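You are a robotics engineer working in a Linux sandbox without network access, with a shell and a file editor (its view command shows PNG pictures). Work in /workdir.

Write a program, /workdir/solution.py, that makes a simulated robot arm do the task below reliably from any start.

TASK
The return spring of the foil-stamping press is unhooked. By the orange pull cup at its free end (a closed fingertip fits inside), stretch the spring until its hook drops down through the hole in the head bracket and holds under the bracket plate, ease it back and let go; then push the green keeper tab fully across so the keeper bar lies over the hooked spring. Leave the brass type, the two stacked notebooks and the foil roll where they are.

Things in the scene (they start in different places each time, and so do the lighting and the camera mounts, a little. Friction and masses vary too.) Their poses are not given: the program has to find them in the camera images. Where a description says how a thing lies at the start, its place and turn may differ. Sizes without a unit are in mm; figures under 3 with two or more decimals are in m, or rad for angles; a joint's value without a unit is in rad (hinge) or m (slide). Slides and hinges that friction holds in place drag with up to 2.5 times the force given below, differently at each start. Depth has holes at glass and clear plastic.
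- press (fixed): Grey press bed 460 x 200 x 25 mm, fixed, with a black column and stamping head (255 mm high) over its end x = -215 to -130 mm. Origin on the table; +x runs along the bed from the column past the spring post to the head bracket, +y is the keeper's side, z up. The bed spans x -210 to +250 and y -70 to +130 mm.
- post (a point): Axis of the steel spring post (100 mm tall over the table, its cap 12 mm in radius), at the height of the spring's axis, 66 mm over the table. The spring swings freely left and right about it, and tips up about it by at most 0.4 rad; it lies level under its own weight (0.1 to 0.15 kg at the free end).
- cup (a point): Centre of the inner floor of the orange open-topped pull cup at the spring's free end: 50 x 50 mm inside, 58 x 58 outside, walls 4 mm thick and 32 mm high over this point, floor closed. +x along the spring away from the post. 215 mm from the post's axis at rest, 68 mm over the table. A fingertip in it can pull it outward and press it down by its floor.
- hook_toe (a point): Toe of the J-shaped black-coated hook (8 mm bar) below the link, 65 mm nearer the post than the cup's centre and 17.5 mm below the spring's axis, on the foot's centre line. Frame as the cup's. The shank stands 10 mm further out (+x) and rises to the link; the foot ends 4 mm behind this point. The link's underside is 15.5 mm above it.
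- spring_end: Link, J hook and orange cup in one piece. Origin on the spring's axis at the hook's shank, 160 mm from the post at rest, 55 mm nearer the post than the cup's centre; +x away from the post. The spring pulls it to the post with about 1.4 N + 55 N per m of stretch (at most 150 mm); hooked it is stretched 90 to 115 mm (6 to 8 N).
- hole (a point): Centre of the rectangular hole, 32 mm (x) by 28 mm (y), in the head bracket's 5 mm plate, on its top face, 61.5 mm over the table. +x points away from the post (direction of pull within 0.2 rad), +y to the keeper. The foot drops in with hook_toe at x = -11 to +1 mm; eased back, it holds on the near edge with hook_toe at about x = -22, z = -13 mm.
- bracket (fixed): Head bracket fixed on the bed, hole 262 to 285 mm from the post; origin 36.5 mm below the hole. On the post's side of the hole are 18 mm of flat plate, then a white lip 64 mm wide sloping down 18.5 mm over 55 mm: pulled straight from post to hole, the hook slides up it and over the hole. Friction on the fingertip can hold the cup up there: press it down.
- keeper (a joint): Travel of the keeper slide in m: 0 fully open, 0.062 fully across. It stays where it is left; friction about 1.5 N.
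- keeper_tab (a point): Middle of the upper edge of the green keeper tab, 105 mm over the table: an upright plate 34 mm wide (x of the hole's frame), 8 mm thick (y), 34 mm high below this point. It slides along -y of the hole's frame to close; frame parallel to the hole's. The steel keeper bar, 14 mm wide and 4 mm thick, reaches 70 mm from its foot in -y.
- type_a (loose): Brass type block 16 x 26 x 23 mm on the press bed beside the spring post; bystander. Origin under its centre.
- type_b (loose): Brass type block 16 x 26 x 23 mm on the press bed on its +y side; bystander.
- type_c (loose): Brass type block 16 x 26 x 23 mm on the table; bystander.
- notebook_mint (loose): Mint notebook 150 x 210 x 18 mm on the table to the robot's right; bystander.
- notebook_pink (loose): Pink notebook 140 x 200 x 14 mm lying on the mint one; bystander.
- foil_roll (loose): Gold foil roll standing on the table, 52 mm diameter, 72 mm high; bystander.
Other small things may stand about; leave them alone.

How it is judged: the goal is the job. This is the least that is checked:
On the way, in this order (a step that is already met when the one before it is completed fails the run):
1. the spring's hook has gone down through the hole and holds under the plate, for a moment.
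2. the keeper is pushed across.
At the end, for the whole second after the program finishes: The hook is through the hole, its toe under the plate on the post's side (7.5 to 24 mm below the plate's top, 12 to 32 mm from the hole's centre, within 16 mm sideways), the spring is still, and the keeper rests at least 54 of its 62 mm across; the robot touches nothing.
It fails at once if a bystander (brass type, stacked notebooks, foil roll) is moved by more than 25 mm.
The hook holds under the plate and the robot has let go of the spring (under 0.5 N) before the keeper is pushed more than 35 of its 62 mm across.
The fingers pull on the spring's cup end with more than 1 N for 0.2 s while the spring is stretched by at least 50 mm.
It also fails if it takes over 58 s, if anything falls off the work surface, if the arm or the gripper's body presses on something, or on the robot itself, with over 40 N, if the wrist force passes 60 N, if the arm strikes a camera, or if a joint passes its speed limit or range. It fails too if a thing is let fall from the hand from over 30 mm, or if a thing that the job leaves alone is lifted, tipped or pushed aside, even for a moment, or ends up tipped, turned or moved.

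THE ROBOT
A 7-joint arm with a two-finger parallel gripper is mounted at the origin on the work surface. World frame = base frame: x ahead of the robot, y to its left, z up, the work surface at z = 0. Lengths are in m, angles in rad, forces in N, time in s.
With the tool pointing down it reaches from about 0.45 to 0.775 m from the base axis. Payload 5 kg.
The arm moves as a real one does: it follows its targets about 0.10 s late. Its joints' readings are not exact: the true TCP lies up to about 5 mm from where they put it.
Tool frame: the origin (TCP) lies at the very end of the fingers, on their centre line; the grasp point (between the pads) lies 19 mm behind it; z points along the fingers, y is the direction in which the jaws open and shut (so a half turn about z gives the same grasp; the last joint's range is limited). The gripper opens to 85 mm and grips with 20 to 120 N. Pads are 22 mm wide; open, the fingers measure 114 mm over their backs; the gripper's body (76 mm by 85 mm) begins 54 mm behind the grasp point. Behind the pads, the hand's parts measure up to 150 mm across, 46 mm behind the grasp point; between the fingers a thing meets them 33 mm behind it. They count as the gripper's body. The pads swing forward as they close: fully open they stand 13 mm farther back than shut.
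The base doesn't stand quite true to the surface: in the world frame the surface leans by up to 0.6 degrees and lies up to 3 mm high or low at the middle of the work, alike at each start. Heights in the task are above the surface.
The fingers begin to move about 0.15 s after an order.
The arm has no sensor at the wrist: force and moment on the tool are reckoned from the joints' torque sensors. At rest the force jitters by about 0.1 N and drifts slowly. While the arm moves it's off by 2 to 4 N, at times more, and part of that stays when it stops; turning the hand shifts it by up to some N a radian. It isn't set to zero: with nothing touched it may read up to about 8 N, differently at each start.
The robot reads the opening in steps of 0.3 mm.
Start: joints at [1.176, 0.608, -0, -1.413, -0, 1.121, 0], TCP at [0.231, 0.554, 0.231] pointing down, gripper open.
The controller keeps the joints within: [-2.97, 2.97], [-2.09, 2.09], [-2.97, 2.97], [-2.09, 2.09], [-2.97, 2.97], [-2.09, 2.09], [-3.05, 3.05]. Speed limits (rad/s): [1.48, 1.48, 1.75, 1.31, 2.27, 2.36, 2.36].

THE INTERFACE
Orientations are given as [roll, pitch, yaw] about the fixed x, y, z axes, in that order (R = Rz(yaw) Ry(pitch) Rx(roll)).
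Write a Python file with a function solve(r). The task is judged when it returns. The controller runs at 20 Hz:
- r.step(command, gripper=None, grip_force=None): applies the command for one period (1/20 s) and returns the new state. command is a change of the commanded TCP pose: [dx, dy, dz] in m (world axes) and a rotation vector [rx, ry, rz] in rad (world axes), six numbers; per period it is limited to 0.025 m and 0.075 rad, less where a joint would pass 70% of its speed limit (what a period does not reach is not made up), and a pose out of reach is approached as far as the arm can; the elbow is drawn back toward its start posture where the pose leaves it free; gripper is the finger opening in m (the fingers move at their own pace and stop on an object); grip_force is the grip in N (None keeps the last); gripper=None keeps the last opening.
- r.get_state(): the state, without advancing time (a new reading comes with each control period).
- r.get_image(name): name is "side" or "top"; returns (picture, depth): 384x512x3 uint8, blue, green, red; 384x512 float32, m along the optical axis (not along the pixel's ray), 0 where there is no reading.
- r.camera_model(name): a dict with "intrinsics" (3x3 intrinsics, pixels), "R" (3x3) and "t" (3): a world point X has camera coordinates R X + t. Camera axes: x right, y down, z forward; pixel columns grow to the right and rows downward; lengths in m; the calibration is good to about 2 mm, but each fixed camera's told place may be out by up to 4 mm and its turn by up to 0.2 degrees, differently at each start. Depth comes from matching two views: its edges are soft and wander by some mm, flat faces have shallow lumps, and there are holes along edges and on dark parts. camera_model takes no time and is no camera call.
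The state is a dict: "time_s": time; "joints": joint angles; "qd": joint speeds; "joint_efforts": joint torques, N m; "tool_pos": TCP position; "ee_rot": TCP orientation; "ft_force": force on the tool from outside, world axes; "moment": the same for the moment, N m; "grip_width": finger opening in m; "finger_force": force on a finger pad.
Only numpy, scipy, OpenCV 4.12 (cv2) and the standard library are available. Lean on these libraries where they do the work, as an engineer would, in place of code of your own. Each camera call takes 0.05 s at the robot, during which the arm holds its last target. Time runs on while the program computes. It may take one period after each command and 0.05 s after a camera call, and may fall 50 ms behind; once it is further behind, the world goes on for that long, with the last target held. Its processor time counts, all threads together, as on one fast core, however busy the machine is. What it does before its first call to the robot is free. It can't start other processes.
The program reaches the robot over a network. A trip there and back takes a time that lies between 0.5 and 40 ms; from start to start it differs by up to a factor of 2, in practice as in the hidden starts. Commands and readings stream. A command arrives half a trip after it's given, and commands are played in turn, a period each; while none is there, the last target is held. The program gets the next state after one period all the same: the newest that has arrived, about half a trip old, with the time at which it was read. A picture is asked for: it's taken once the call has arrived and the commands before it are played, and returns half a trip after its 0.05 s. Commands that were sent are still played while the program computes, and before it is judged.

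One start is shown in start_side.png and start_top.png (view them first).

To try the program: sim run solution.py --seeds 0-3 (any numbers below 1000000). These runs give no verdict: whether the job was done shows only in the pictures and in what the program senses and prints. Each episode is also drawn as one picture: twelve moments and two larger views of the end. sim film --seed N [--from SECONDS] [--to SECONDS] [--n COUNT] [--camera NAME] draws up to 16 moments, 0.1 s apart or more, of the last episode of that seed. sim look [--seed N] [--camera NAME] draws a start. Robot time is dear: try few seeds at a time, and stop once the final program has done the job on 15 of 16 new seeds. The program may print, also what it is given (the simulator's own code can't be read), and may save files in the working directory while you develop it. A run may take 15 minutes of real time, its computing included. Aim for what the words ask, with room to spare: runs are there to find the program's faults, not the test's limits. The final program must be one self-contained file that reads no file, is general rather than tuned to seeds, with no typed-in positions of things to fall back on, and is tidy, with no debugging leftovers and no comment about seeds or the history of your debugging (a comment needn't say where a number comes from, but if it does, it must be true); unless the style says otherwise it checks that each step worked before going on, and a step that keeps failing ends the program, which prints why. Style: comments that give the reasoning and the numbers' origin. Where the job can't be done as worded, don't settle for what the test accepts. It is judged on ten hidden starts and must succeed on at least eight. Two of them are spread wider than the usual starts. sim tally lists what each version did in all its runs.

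```bash
cd /workdir; ls -la; sim --help; nproc; python3 -V
```

View /workdir/start_side.png

View /workdir/start_top.png

```text
total 528
drwxr-xr-x  3 agent agent   4096 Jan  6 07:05 .
drwxr-xr-x 23 root  root    4096 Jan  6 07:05 ..
drwxr-xr-x  2 agent agent   4096 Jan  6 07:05 pics
-rw-r--r--  1 agent agent 270378 Jan  1  1970 start_side.png
-rw-r--r--  1 agent agent 250301 Jan  1  1970 start_top.png
usage: sim [-h] {run,look,film,tally} ...

positional arguments:
  {run,look,film,tally}

options:
  -h, --help            show this help message and exit
4
Python 3.13.15
```

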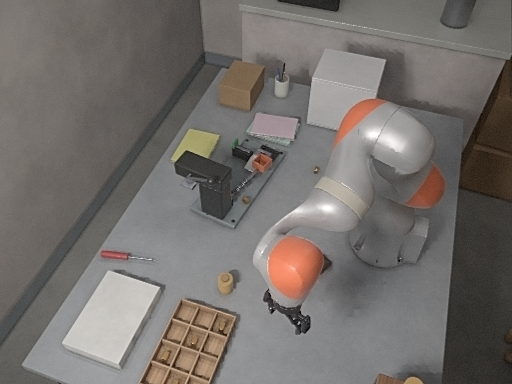

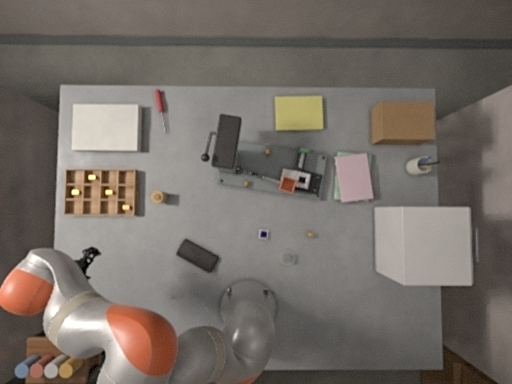

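```bash
cd /workdir; for c in run look film tally; do sim $c --help; done; ls pics; python3 -c "import cv2,scipy,numpy;print(cv2.__version__,scipy.__version__,numpy.__version__)"; python3 -c "import matplotlib"; 
python3 -c "
import cv2
a=cv2.imread('start_top.png');b=cv2.imread('start_side.png');print(a.shape)
cv2.imwrite('z.png',np.vstack([cv2.resize(a[105:215,190:350],None,fx=6,fy=6,interpolation=cv2.INTER_CUBIC),cv2.resize(b[125:235,160:320],None,fx=6,fy=6,interpolation=cv2.INTER_CUBIC)])) if (np:=__import__('numpy')) else 0"
```

View /workdir/z.png

```text
usage: sim run [-h] [--seeds SEEDS] [--film] program

positional arguments:
  program

options:
  -h, --help     show this help message and exit
  --seeds SEEDS
  --film
usage: sim look [-h] [--seed SEED] [--camera CAMERA]

options:
  -h, --help       show this help message and exit
  --seed SEED
  --camera CAMERA
usage: sim film [-h] [--seed SEED] [--from START] [--to STOP] [--n N]
                [--camera CAMERA]

options:
  -h, --help       show this help message and exit
  --seed SEED
  --from START
  --to STOP
  --n N
  --camera CAMERA
usage: sim tally [-h] [program]

positional arguments:
  program

options:
  -h, --help  show this help message and exit
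4.12.0 1.16.1 2.3.5
(384, 512, 3)
Traceback (most recent call last):
  File "<string>", line 1, in <module>
    import matplotlib
ModuleNotFoundError: No module named 'matplotlib'
```

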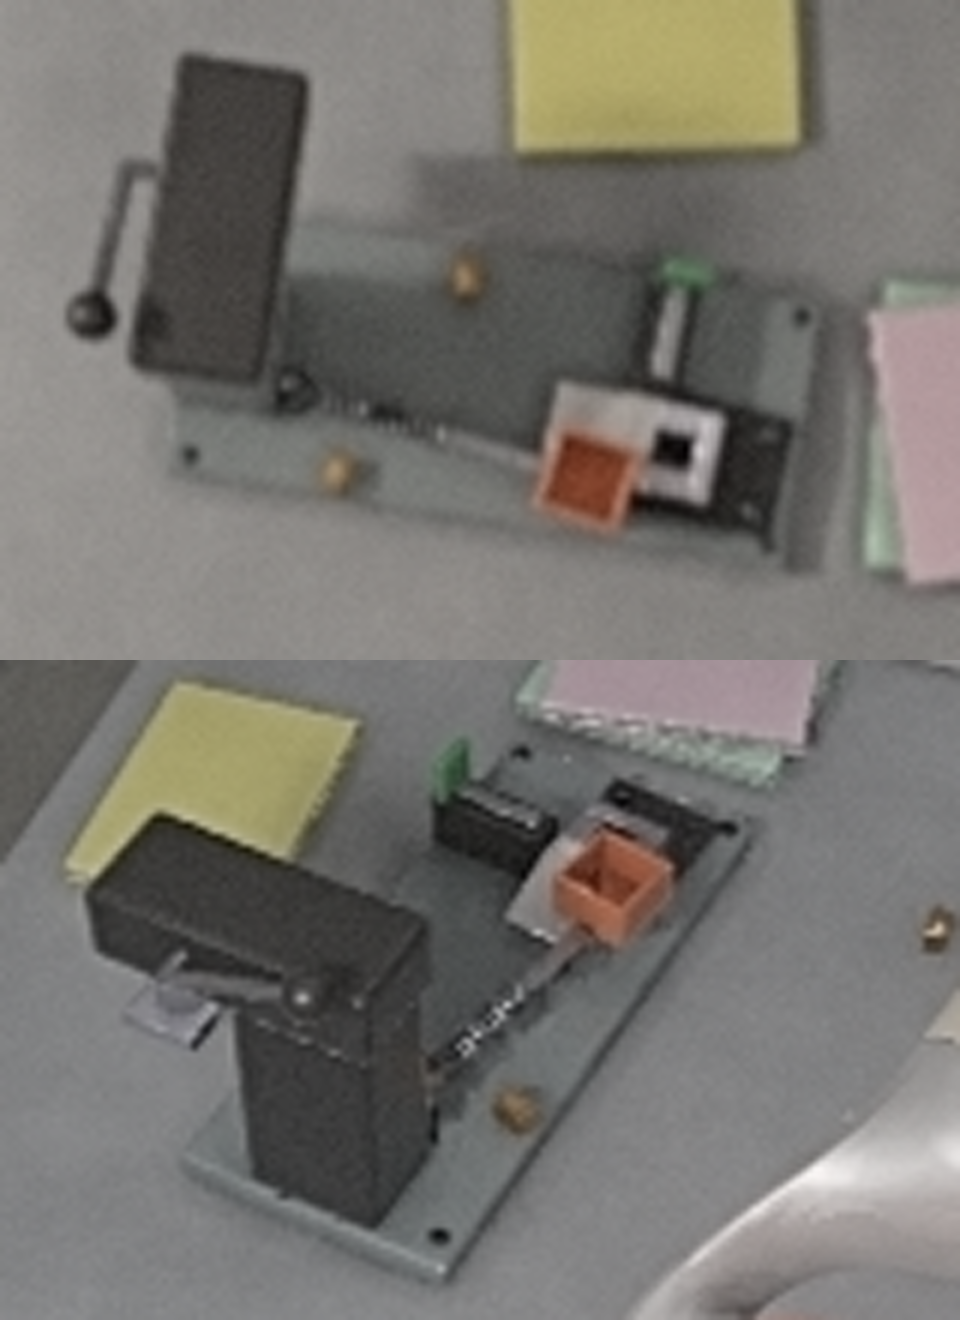

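```bash
cd /workdir; mkdir -p data; cat > cap.py <<'E'
import numpy as np, pickle, time, os
def solve(r):
    d={'s':r.get_state()}
    for n in('top','side'):
        d[n]=[r.get_image(n) for _ in range(6)]
        d[n+'_m']=r.camera_model(n)
    print(r.get_state()); print(d['top_m'],d['side_m'])
    pickle.dump(d,open('data/cap_%d.pkl'%time.time_ns(),'wb'))
E
time sim run cap.py --seeds 0-7; ls data pics
```

```text
seed 0: ran (1.99 s)
  peaks (forces smoothed over 0.04 s; joint_speed as a share of its limit): {'wrist_N': 0.04, 'joint_speed': 0.0}
  printed:
    {'time_s': 0.6917, 'joints': array([ 1.17600319e+00,  6.07807051e-01,  1.90008659e-06, -1.41319640e+00,
            5.97258183e-06,  1.12059776e+00,  4.77794682e-06]), 'qd': array([-0.00047976, -0.00219251, -0.00085341,  0.00039897,  0.00076469,
           -0.00275391,  0.0006784 ]), 'joint_efforts': array([  0.90330015, -60.48400294,   0.53891653,  23.90137955,
            -0.23349389,   0.90700477,  -0.15487976]), 'tool_pos': array([0.23076366, 0.55383662, 0.23131816]), 'ee_rot': array([-3.14158619e+00,  8.55677489e-06,  1.17599737e+00]), 'ft_force': array([ 2.11142987,  2.46295937, -4.25526997]), 'moment': array([ 0.30282106, -0.53086284, -0.15932764]), 'finger_force': 0.0, 'grip_width': 0.085362}
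    {'intrinsics': array([[312.98115775,   0.        , 255.45699424],
           [  0.        , 312.98115775, 191.14026034],
           [  0.        ,   0.        ,   1.        ]]), 'R': array([[-0.00593429, -0.99998055, -0.00192089],
           [-0.9976888 ,  0.0060507 , -0.06767904],
           [ 0.06768935,  0.00151483, -0.9977053 ]]), 't': array([-0.02476354,  0.52433707,  1.33107524])} {'intrinsics': array([[475.83717461,   0.        , 252.71887972],
           [  0.        , 475.83717461, 192.35587797],
           [  0.        ,   0.        ,   1.        ]]), 'R': array([[-0.94273773, -0.33343389,  0.00821124],
           [-0.25412649,  0.70212672, -0.66515998],
           [ 0.21602154, -0.6291581 , -0.74665573]]), 't': array([0.48005861, 0.20661148, 1.77359234])}
seed 1: ran (2.04 s)
  peaks (forces smoothed over 0.04 s; joint_speed as a share of its limit): {'wrist_N': 0.04, 'joint_speed': 0.0}
  printed:
    {'time_s': 0.7417, 'joints': array([ 1.17599484e+00,  6.07800109e-01, -5.97066800e-06, -1.41319752e+00,
            3.18160668e-06,  1.12060667e+00, -2.63186391e-06]), 'qd': array([-0.00127979,  0.00084093,  0.00095944, -0.00056239,  0.00275635,
            0.00017231,  0.00153563]), 'joint_efforts': array([  1.04943818, -58.98668289,   0.43394023,  25.42432199,
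            -0.56094844,  -0.59815163,  -0.18769965]), 'tool_pos': array([0.23077221, 0.55383057, 0.23132192]), 'ee_rot': array([3.14159211e+00, 1.16500802e-05, 1.17599118e+00]), 'ft_force': array([-0.12085447, -3.8071757 , -1.04027664]), 'moment': array([-0.17413291,  0.07324439, -0.17349448]), 'finger_force': 0.0, 'grip_width': 0.085362}
    {'intrinsics': array([[312.98115775,   0.        , 255.45699424],
           [  0.        , 312.98115775, 191.14026034],
           [  0.        ,   0.        ,   1.        ]]), 'R': array([[-0.02021229, -0.99978208, -0.00521982],
           [-0.99688077,  0.02055147, -0.07619959],
           [ 0.07629026,  0.00366337, -0.99707892]]), 't': array([-0.00453663,  0.52250378,  1.35024793])} {'intrinsics': array([[475.83717461,   0.        , 252.71887972],
           [  0.        , 475.83717461, 192.35587797],
           [  0.        ,   0.        ,   1.        ]]), 'R': array([[-0.95321421, -0.3016824 , -0.01924585],
           [-0.2139425 ,  0.71822481, -0.66210401],
           [ 0.21356797, -0.62700945, -0.74916479]]), 't': array([0.48958716, 0.17795769, 1.79497628])}
seed 2: ran (2.02 s)
  peaks (forces smoothed over 0.04 s; joint_speed as a share of its limit): {'wrist_N': 0.04, 'joint_speed': 0.0}
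  printed:
    {'time_s': 0.7167, 'joints': array([ 1.17600856e+00,  6.07805987e-01, -3.58747216e-07, -1.41320320e+00,
           -3.49576166e-07,  1.12059243e+00, -2.26569248e-06]), 'qd': array([-0.00177395,  0.00138324,  0.00022961,  0.00021285, -0.00191833,
            0.00134849,  0.00097002]), 'joint_efforts': array([ 1.89716847e-01, -6.05667459e+01, -4.21331609e-01,  2.53044330e+01,
           -9.07624256e-01,  1.93082578e-02, -3.80048422e-02]), 'tool_pos': array([0.23076287, 0.55383535, 0.23131635]), 'ee_rot': array([3.14159213e+00, 8.96194739e-06, 1.17601068e+00]), 'ft_force': array([-0.20551821, -0.4177767 , -4.28149423]), 'moment': array([ 0.16332963,  0.26302899, -0.05028279]), 'finger_force': 0.0, 'grip_width': 0.085362}
    {'intrinsics': array([[312.98115775,   0.        , 255.45699424],
           [  0.        , 312.98115775, 191.14026034],
           [  0.        ,   0.        ,   1.        ]]), 'R': array([[ 0.01486109, -0.99969507,  0.01972091],
           [-0.99729638, -0.01623921, -0.07166739],
           [ 0.07196579, -0.01860254, -0.99723361]]), 't': array([-0.03606954,  0.52580931,  1.35462207])} {'intrinsics': array([[475.83717461,   0.        , 252.71887972],
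           [  0.        , 475.83717461, 192.35587797],
           [  0.        ,   0.        ,   1.        ]]), 'R': array([[-0.94274624, -0.3335046 , -0.00205126],
           [-0.24794935,  0.70498671, -0.66446584],
           [ 0.22304853, -0.62591407, -0.74731582]]), 't': array([0.49626948, 0.21201959, 1.80844967])}
seed 3: ran (2.07 s)
  peaks (forces smoothed over 0.04 s; joint_speed as a share of its limit): {'wrist_N': 0.04, 'joint_speed': 0.0}
  printed:
    {'time_s': 0.7583, 'joints': array([ 1.17599400e+00,  6.07803545e-01,  6.99879199e-07, -1.41320710e+00,
            5.45712896e-06,  1.12058863e+00,  4.27069544e-06]), 'qd': array([-0.00031988,  0.00010328,  0.00086795, -0.00275539, -0.0013983 ,
           -0.0044752 , -0.00074225]), 'joint_efforts': array([ 8.31178222e-01, -5.71033342e+01,  2.95825463e-01,  2.26288547e+01,
           -4.41041712e-01,  3.30402605e-01, -4.05702977e-02]), 'tool_pos': array([0.23076878, 0.55383245, 0.23131641]), 'ee_rot': array([-3.14158734e+00,  6.62094531e-06,  1.17598793e+00]), 'ft_force': array([1.62347159, 0.70851091, 1.59020913]), 'moment': array([ 0.10475186, -0.14165684, -0.01634528]), 'finger_force': 0.0, 'grip_width': 0.085362}
    {'intrinsics': array([[312.98115775,   0.        , 255.45699424],
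           [  0.        , 312.98115775, 191.14026034],
           [  0.        ,   0.        ,   1.        ]]), 'R': array([[ 0.02337946, -0.99964834, -0.01251414],
           [-0.99869315, -0.02278442, -0.04574773],
           [ 0.04544652,  0.01356734, -0.99887464]]), 't': array([-0.0121427 ,  0.50329685,  1.36924931])} {'intrinsics': array([[475.83717461,   0.        , 252.71887972],
           [  0.        , 475.83717461, 192.35587797],
           [  0.        ,   0.        ,   1.        ]]), 'R': array([[-0.94556277, -0.32542553,  0.00304446],
           [-0.24063066,  0.69282163, -0.67977575],
           [ 0.21910712, -0.64350324, -0.7334137 ]]), 't': array([0.46672131, 0.21652719, 1.78855366])}
seed 4: ran (2.04 s)
  peaks (forces smoothed over 0.04 s; joint_speed as a share of its limit): {'wrist_N': 0.04, 'joint_speed': 0.0}
  printed:
    {'time_s': 0.7417, 'joints': array([ 1.17600130e+00,  6.07807162e-01, -6.72878414e-06, -1.41319044e+00,
           -1.03596908e-05,  1.12059576e+00,  4.68798824e-06]), 'qd': array([ 2.78698209e-03, -1.46749505e-03, -4.35250813e-04,  6.62678275e-05,
           -1.30886704e-03, -2.62253005e-05, -1.05097360e-03]), 'joint_efforts': array([ -2.0474833 , -59.14936843,  -2.35925105,  25.41097566,
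            -1.80497243,  -0.71646822,  -0.28206282]), 'tool_pos': array([0.23077459, 0.55383576, 0.23132024]), 'ee_rot': array([3.14157948e+00, 7.05104026e-07, 1.17599560e+00]), 'ft_force': array([-4.78834719, -1.07871326, -1.02412318]), 'moment': array([-0.10585945,  0.73852328, -0.28927099]), 'finger_force': 0.0, 'grip_width': 0.085362}
    {'intrinsics': array([[312.98115775,   0.        , 255.45699424],
           [  0.        , 312.98115775, 191.14026034],
           [  0.        ,   0.        ,   1.        ]]), 'R': array([[ 0.01343305, -0.99976786, -0.01684586],
           [-0.9967278 , -0.01204543, -0.07992877],
           [ 0.0797073 ,  0.01786443, -0.99665822]]), 't': array([-0.0152407 ,  0.52776213,  1.35290559])} {'intrinsics': array([[475.83717461,   0.        , 252.71887972],
           [  0.        , 475.83717461, 192.35587797],
           [  0.        ,   0.        ,   1.        ]]), 'R': array([[-9.54561670e-01, -2.98012380e-01, -7.99140982e-04],
           [-2.24815437e-01,  7.21860079e-01, -6.54504427e-01],
           [ 1.95627290e-01, -6.24585180e-01, -7.56057747e-01]]), 't': array([0.46547101, 0.19603824, 1.79581584])}
seed 5: ran (2.07 s)
  peaks (forces smoothed over 0.04 s; joint_speed as a share of its limit): {'wrist_N': 0.04, 'joint_speed': 0.0}
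  printed:
    {'time_s': 0.7667, 'joints': array([ 1.17599820e+00,  6.07794528e-01, -8.11239755e-07, -1.41320064e+00,
           -1.77364469e-06,  1.12059912e+00, -6.45628407e-06]), 'qd': array([-0.00176286,  0.00286813,  0.00057479,  0.00347715,  0.00398941,
           -0.00298545,  0.00248678]), 'joint_efforts': array([  0.12565095, -59.34322093,  -0.07046333,  25.62191296,
             0.1314665 ,  -1.04712093,   0.57052166]), 'tool_pos': array([0.23076946, 0.55383334, 0.23132415]), 'ee_rot': array([3.14159059e+00, 1.63658069e-06, 1.17600477e+00]), 'ft_force': array([-0.20089295, -2.81066414, -1.08920889]), 'moment': array([-0.84601923, -0.12808353,  0.58469198]), 'finger_force': 0.0, 'grip_width': 0.085362}
    {'intrinsics': array([[312.98115775,   0.        , 255.45699424],
           [  0.        , 312.98115775, 191.14026034],
           [  0.        ,   0.        ,   1.        ]]), 'R': array([[-0.01491055, -0.99981992,  0.01173854],
           [-0.99791627,  0.01414305, -0.06295308],
           [ 0.06277572, -0.01265275, -0.99794745]]), 't': array([-0.01749794,  0.51265347,  1.3478077 ])} {'intrinsics': array([[475.83717461,   0.        , 252.71887972],
           [  0.        , 475.83717461, 192.35587797],
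           [  0.        ,   0.        ,   1.        ]]), 'R': array([[-0.95167129, -0.30625421, -0.02302419],
           [-0.21288636,  0.71185193, -0.66928785],
           [ 0.22136204, -0.6320405 , -0.74264639]]), 't': array([0.48421636, 0.19740825, 1.79490739])}
seed 6: ran (2.01 s)
  peaks (forces smoothed over 0.04 s; joint_speed as a share of its limit): {'wrist_N': 0.04, 'joint_speed': 0.0}
  printed:
    {'time_s': 0.7083, 'joints': array([ 1.17600490e+00,  6.07800010e-01, -8.86165876e-06, -1.41318923e+00,
           -9.54987166e-06,  1.12059791e+00, -3.36237522e-06]), 'qd': array([-4.52988509e-04, -2.85112031e-03, -1.21995233e-03,  3.68328196e-03,
           -3.98580666e-04, -1.66787068e-03, -8.10245710e-05]), 'joint_efforts': array([ -1.44370354, -57.67759958,  -1.68186194,  22.10519772,
            -0.99675012,   0.95051438,   0.25745922]), 'tool_pos': array([0.23077384, 0.553837  , 0.23132497]), 'ee_rot': array([ 3.14157899e+00, -5.50083646e-06,  1.17600514e+00]), 'ft_force': array([-0.67535836,  4.05048615,  0.30478927]), 'moment': array([0.55080094, 0.05447751, 0.25200451]), 'finger_force': 0.0, 'grip_width': 0.085362}
    {'intrinsics': array([[312.98115775,   0.        , 255.45699424],
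           [  0.        , 312.98115775, 191.14026034],
           [  0.        ,   0.        ,   1.        ]]), 'R': array([[ 0.01195301, -0.99992628, -0.00213351],
           [-0.99854783, -0.01182439, -0.05255869],
           [ 0.05252959,  0.00275864, -0.99861556]]), 't': array([-0.03668479,  0.52614945,  1.35278741])} {'intrinsics': array([[475.83717461,   0.        , 252.71887972],
           [  0.        , 475.83717461, 192.35587797],
           [  0.        ,   0.        ,   1.        ]]), 'R': array([[-0.94558197, -0.32515599,  0.01217908],
           [-0.24917047,  0.69952274, -0.66976266],
           [ 0.20925779, -0.63635016, -0.74247536]]), 't': array([0.46555919, 0.22467075, 1.78407145])}
seed 7: ran (2.01 s)
  peaks (forces smoothed over 0.04 s; joint_speed as a share of its limit): {'wrist_N': 0.04, 'joint_speed': 0.0}
  printed:
    {'time_s': 0.7083, 'joints': array([ 1.17601578e+00,  6.07792586e-01,  1.47209008e-06, -1.41320041e+00,
           -6.66122663e-06,  1.12059760e+00, -5.70362312e-06]), 'qd': array([-0.00254145,  0.00054173, -0.00171545, -0.00051167,  0.00078244,
            0.00037967, -0.00015053]), 'joint_efforts': array([ 1.22781854e+00, -5.82557599e+01,  6.65770727e-01,  2.45487960e+01,
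           -2.39715771e-01, -4.51838691e-01, -1.87842012e-02]), 'tool_pos': array([0.23076006, 0.55383814, 0.23132539]), 'ee_rot': array([ 3.14158750e+00, -2.05515550e-06,  1.17602559e+00]), 'ft_force': array([ 0.92233881, -2.52903924,  0.27780616]), 'moment': array([-0.28970335, -0.10991399, -0.00056149]), 'finger_force': 0.0, 'grip_width': 0.085362}
    {'intrinsics': array([[312.98115775,   0.        , 255.45699424],
           [  0.        , 312.98115775, 191.14026034],
           [  0.        ,   0.        ,   1.        ]]), 'R': array([[ 0.02898522, -0.99944672, -0.01631307],
           [-0.99659107, -0.02763361, -0.07773428],
           [ 0.07724049,  0.0185106 , -0.99684064]]), 't': array([-0.01820283,  0.51938283,  1.3336893 ])} {'intrinsics': array([[475.83717461,   0.        , 252.71887972],
           [  0.        , 475.83717461, 192.35587797],
           [  0.        ,   0.        ,   1.        ]]), 'R': array([[-0.9513938 , -0.30708065, -0.02348013],
           [-0.21830404,  0.7261937 , -0.65190954],
           [ 0.21723993, -0.61509689, -0.75793313]]), 't': array([0.47914811, 0.16820782, 1.78904903])}
8 run
data:
cap_1799219153991917209.pkl
cap_1799219153998745664.pkl
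cap_1799219154005934289.pkl
cap_1799219154020037969.pkl
cap_1799219161199807674.pkl
cap_1799219161233857879.pkl
cap_1799219161239205363.pkl
cap_1799219161252283582.pkl

pics:

real	0m14.537s
user	0m0.031s
sys	0m0.000s
```

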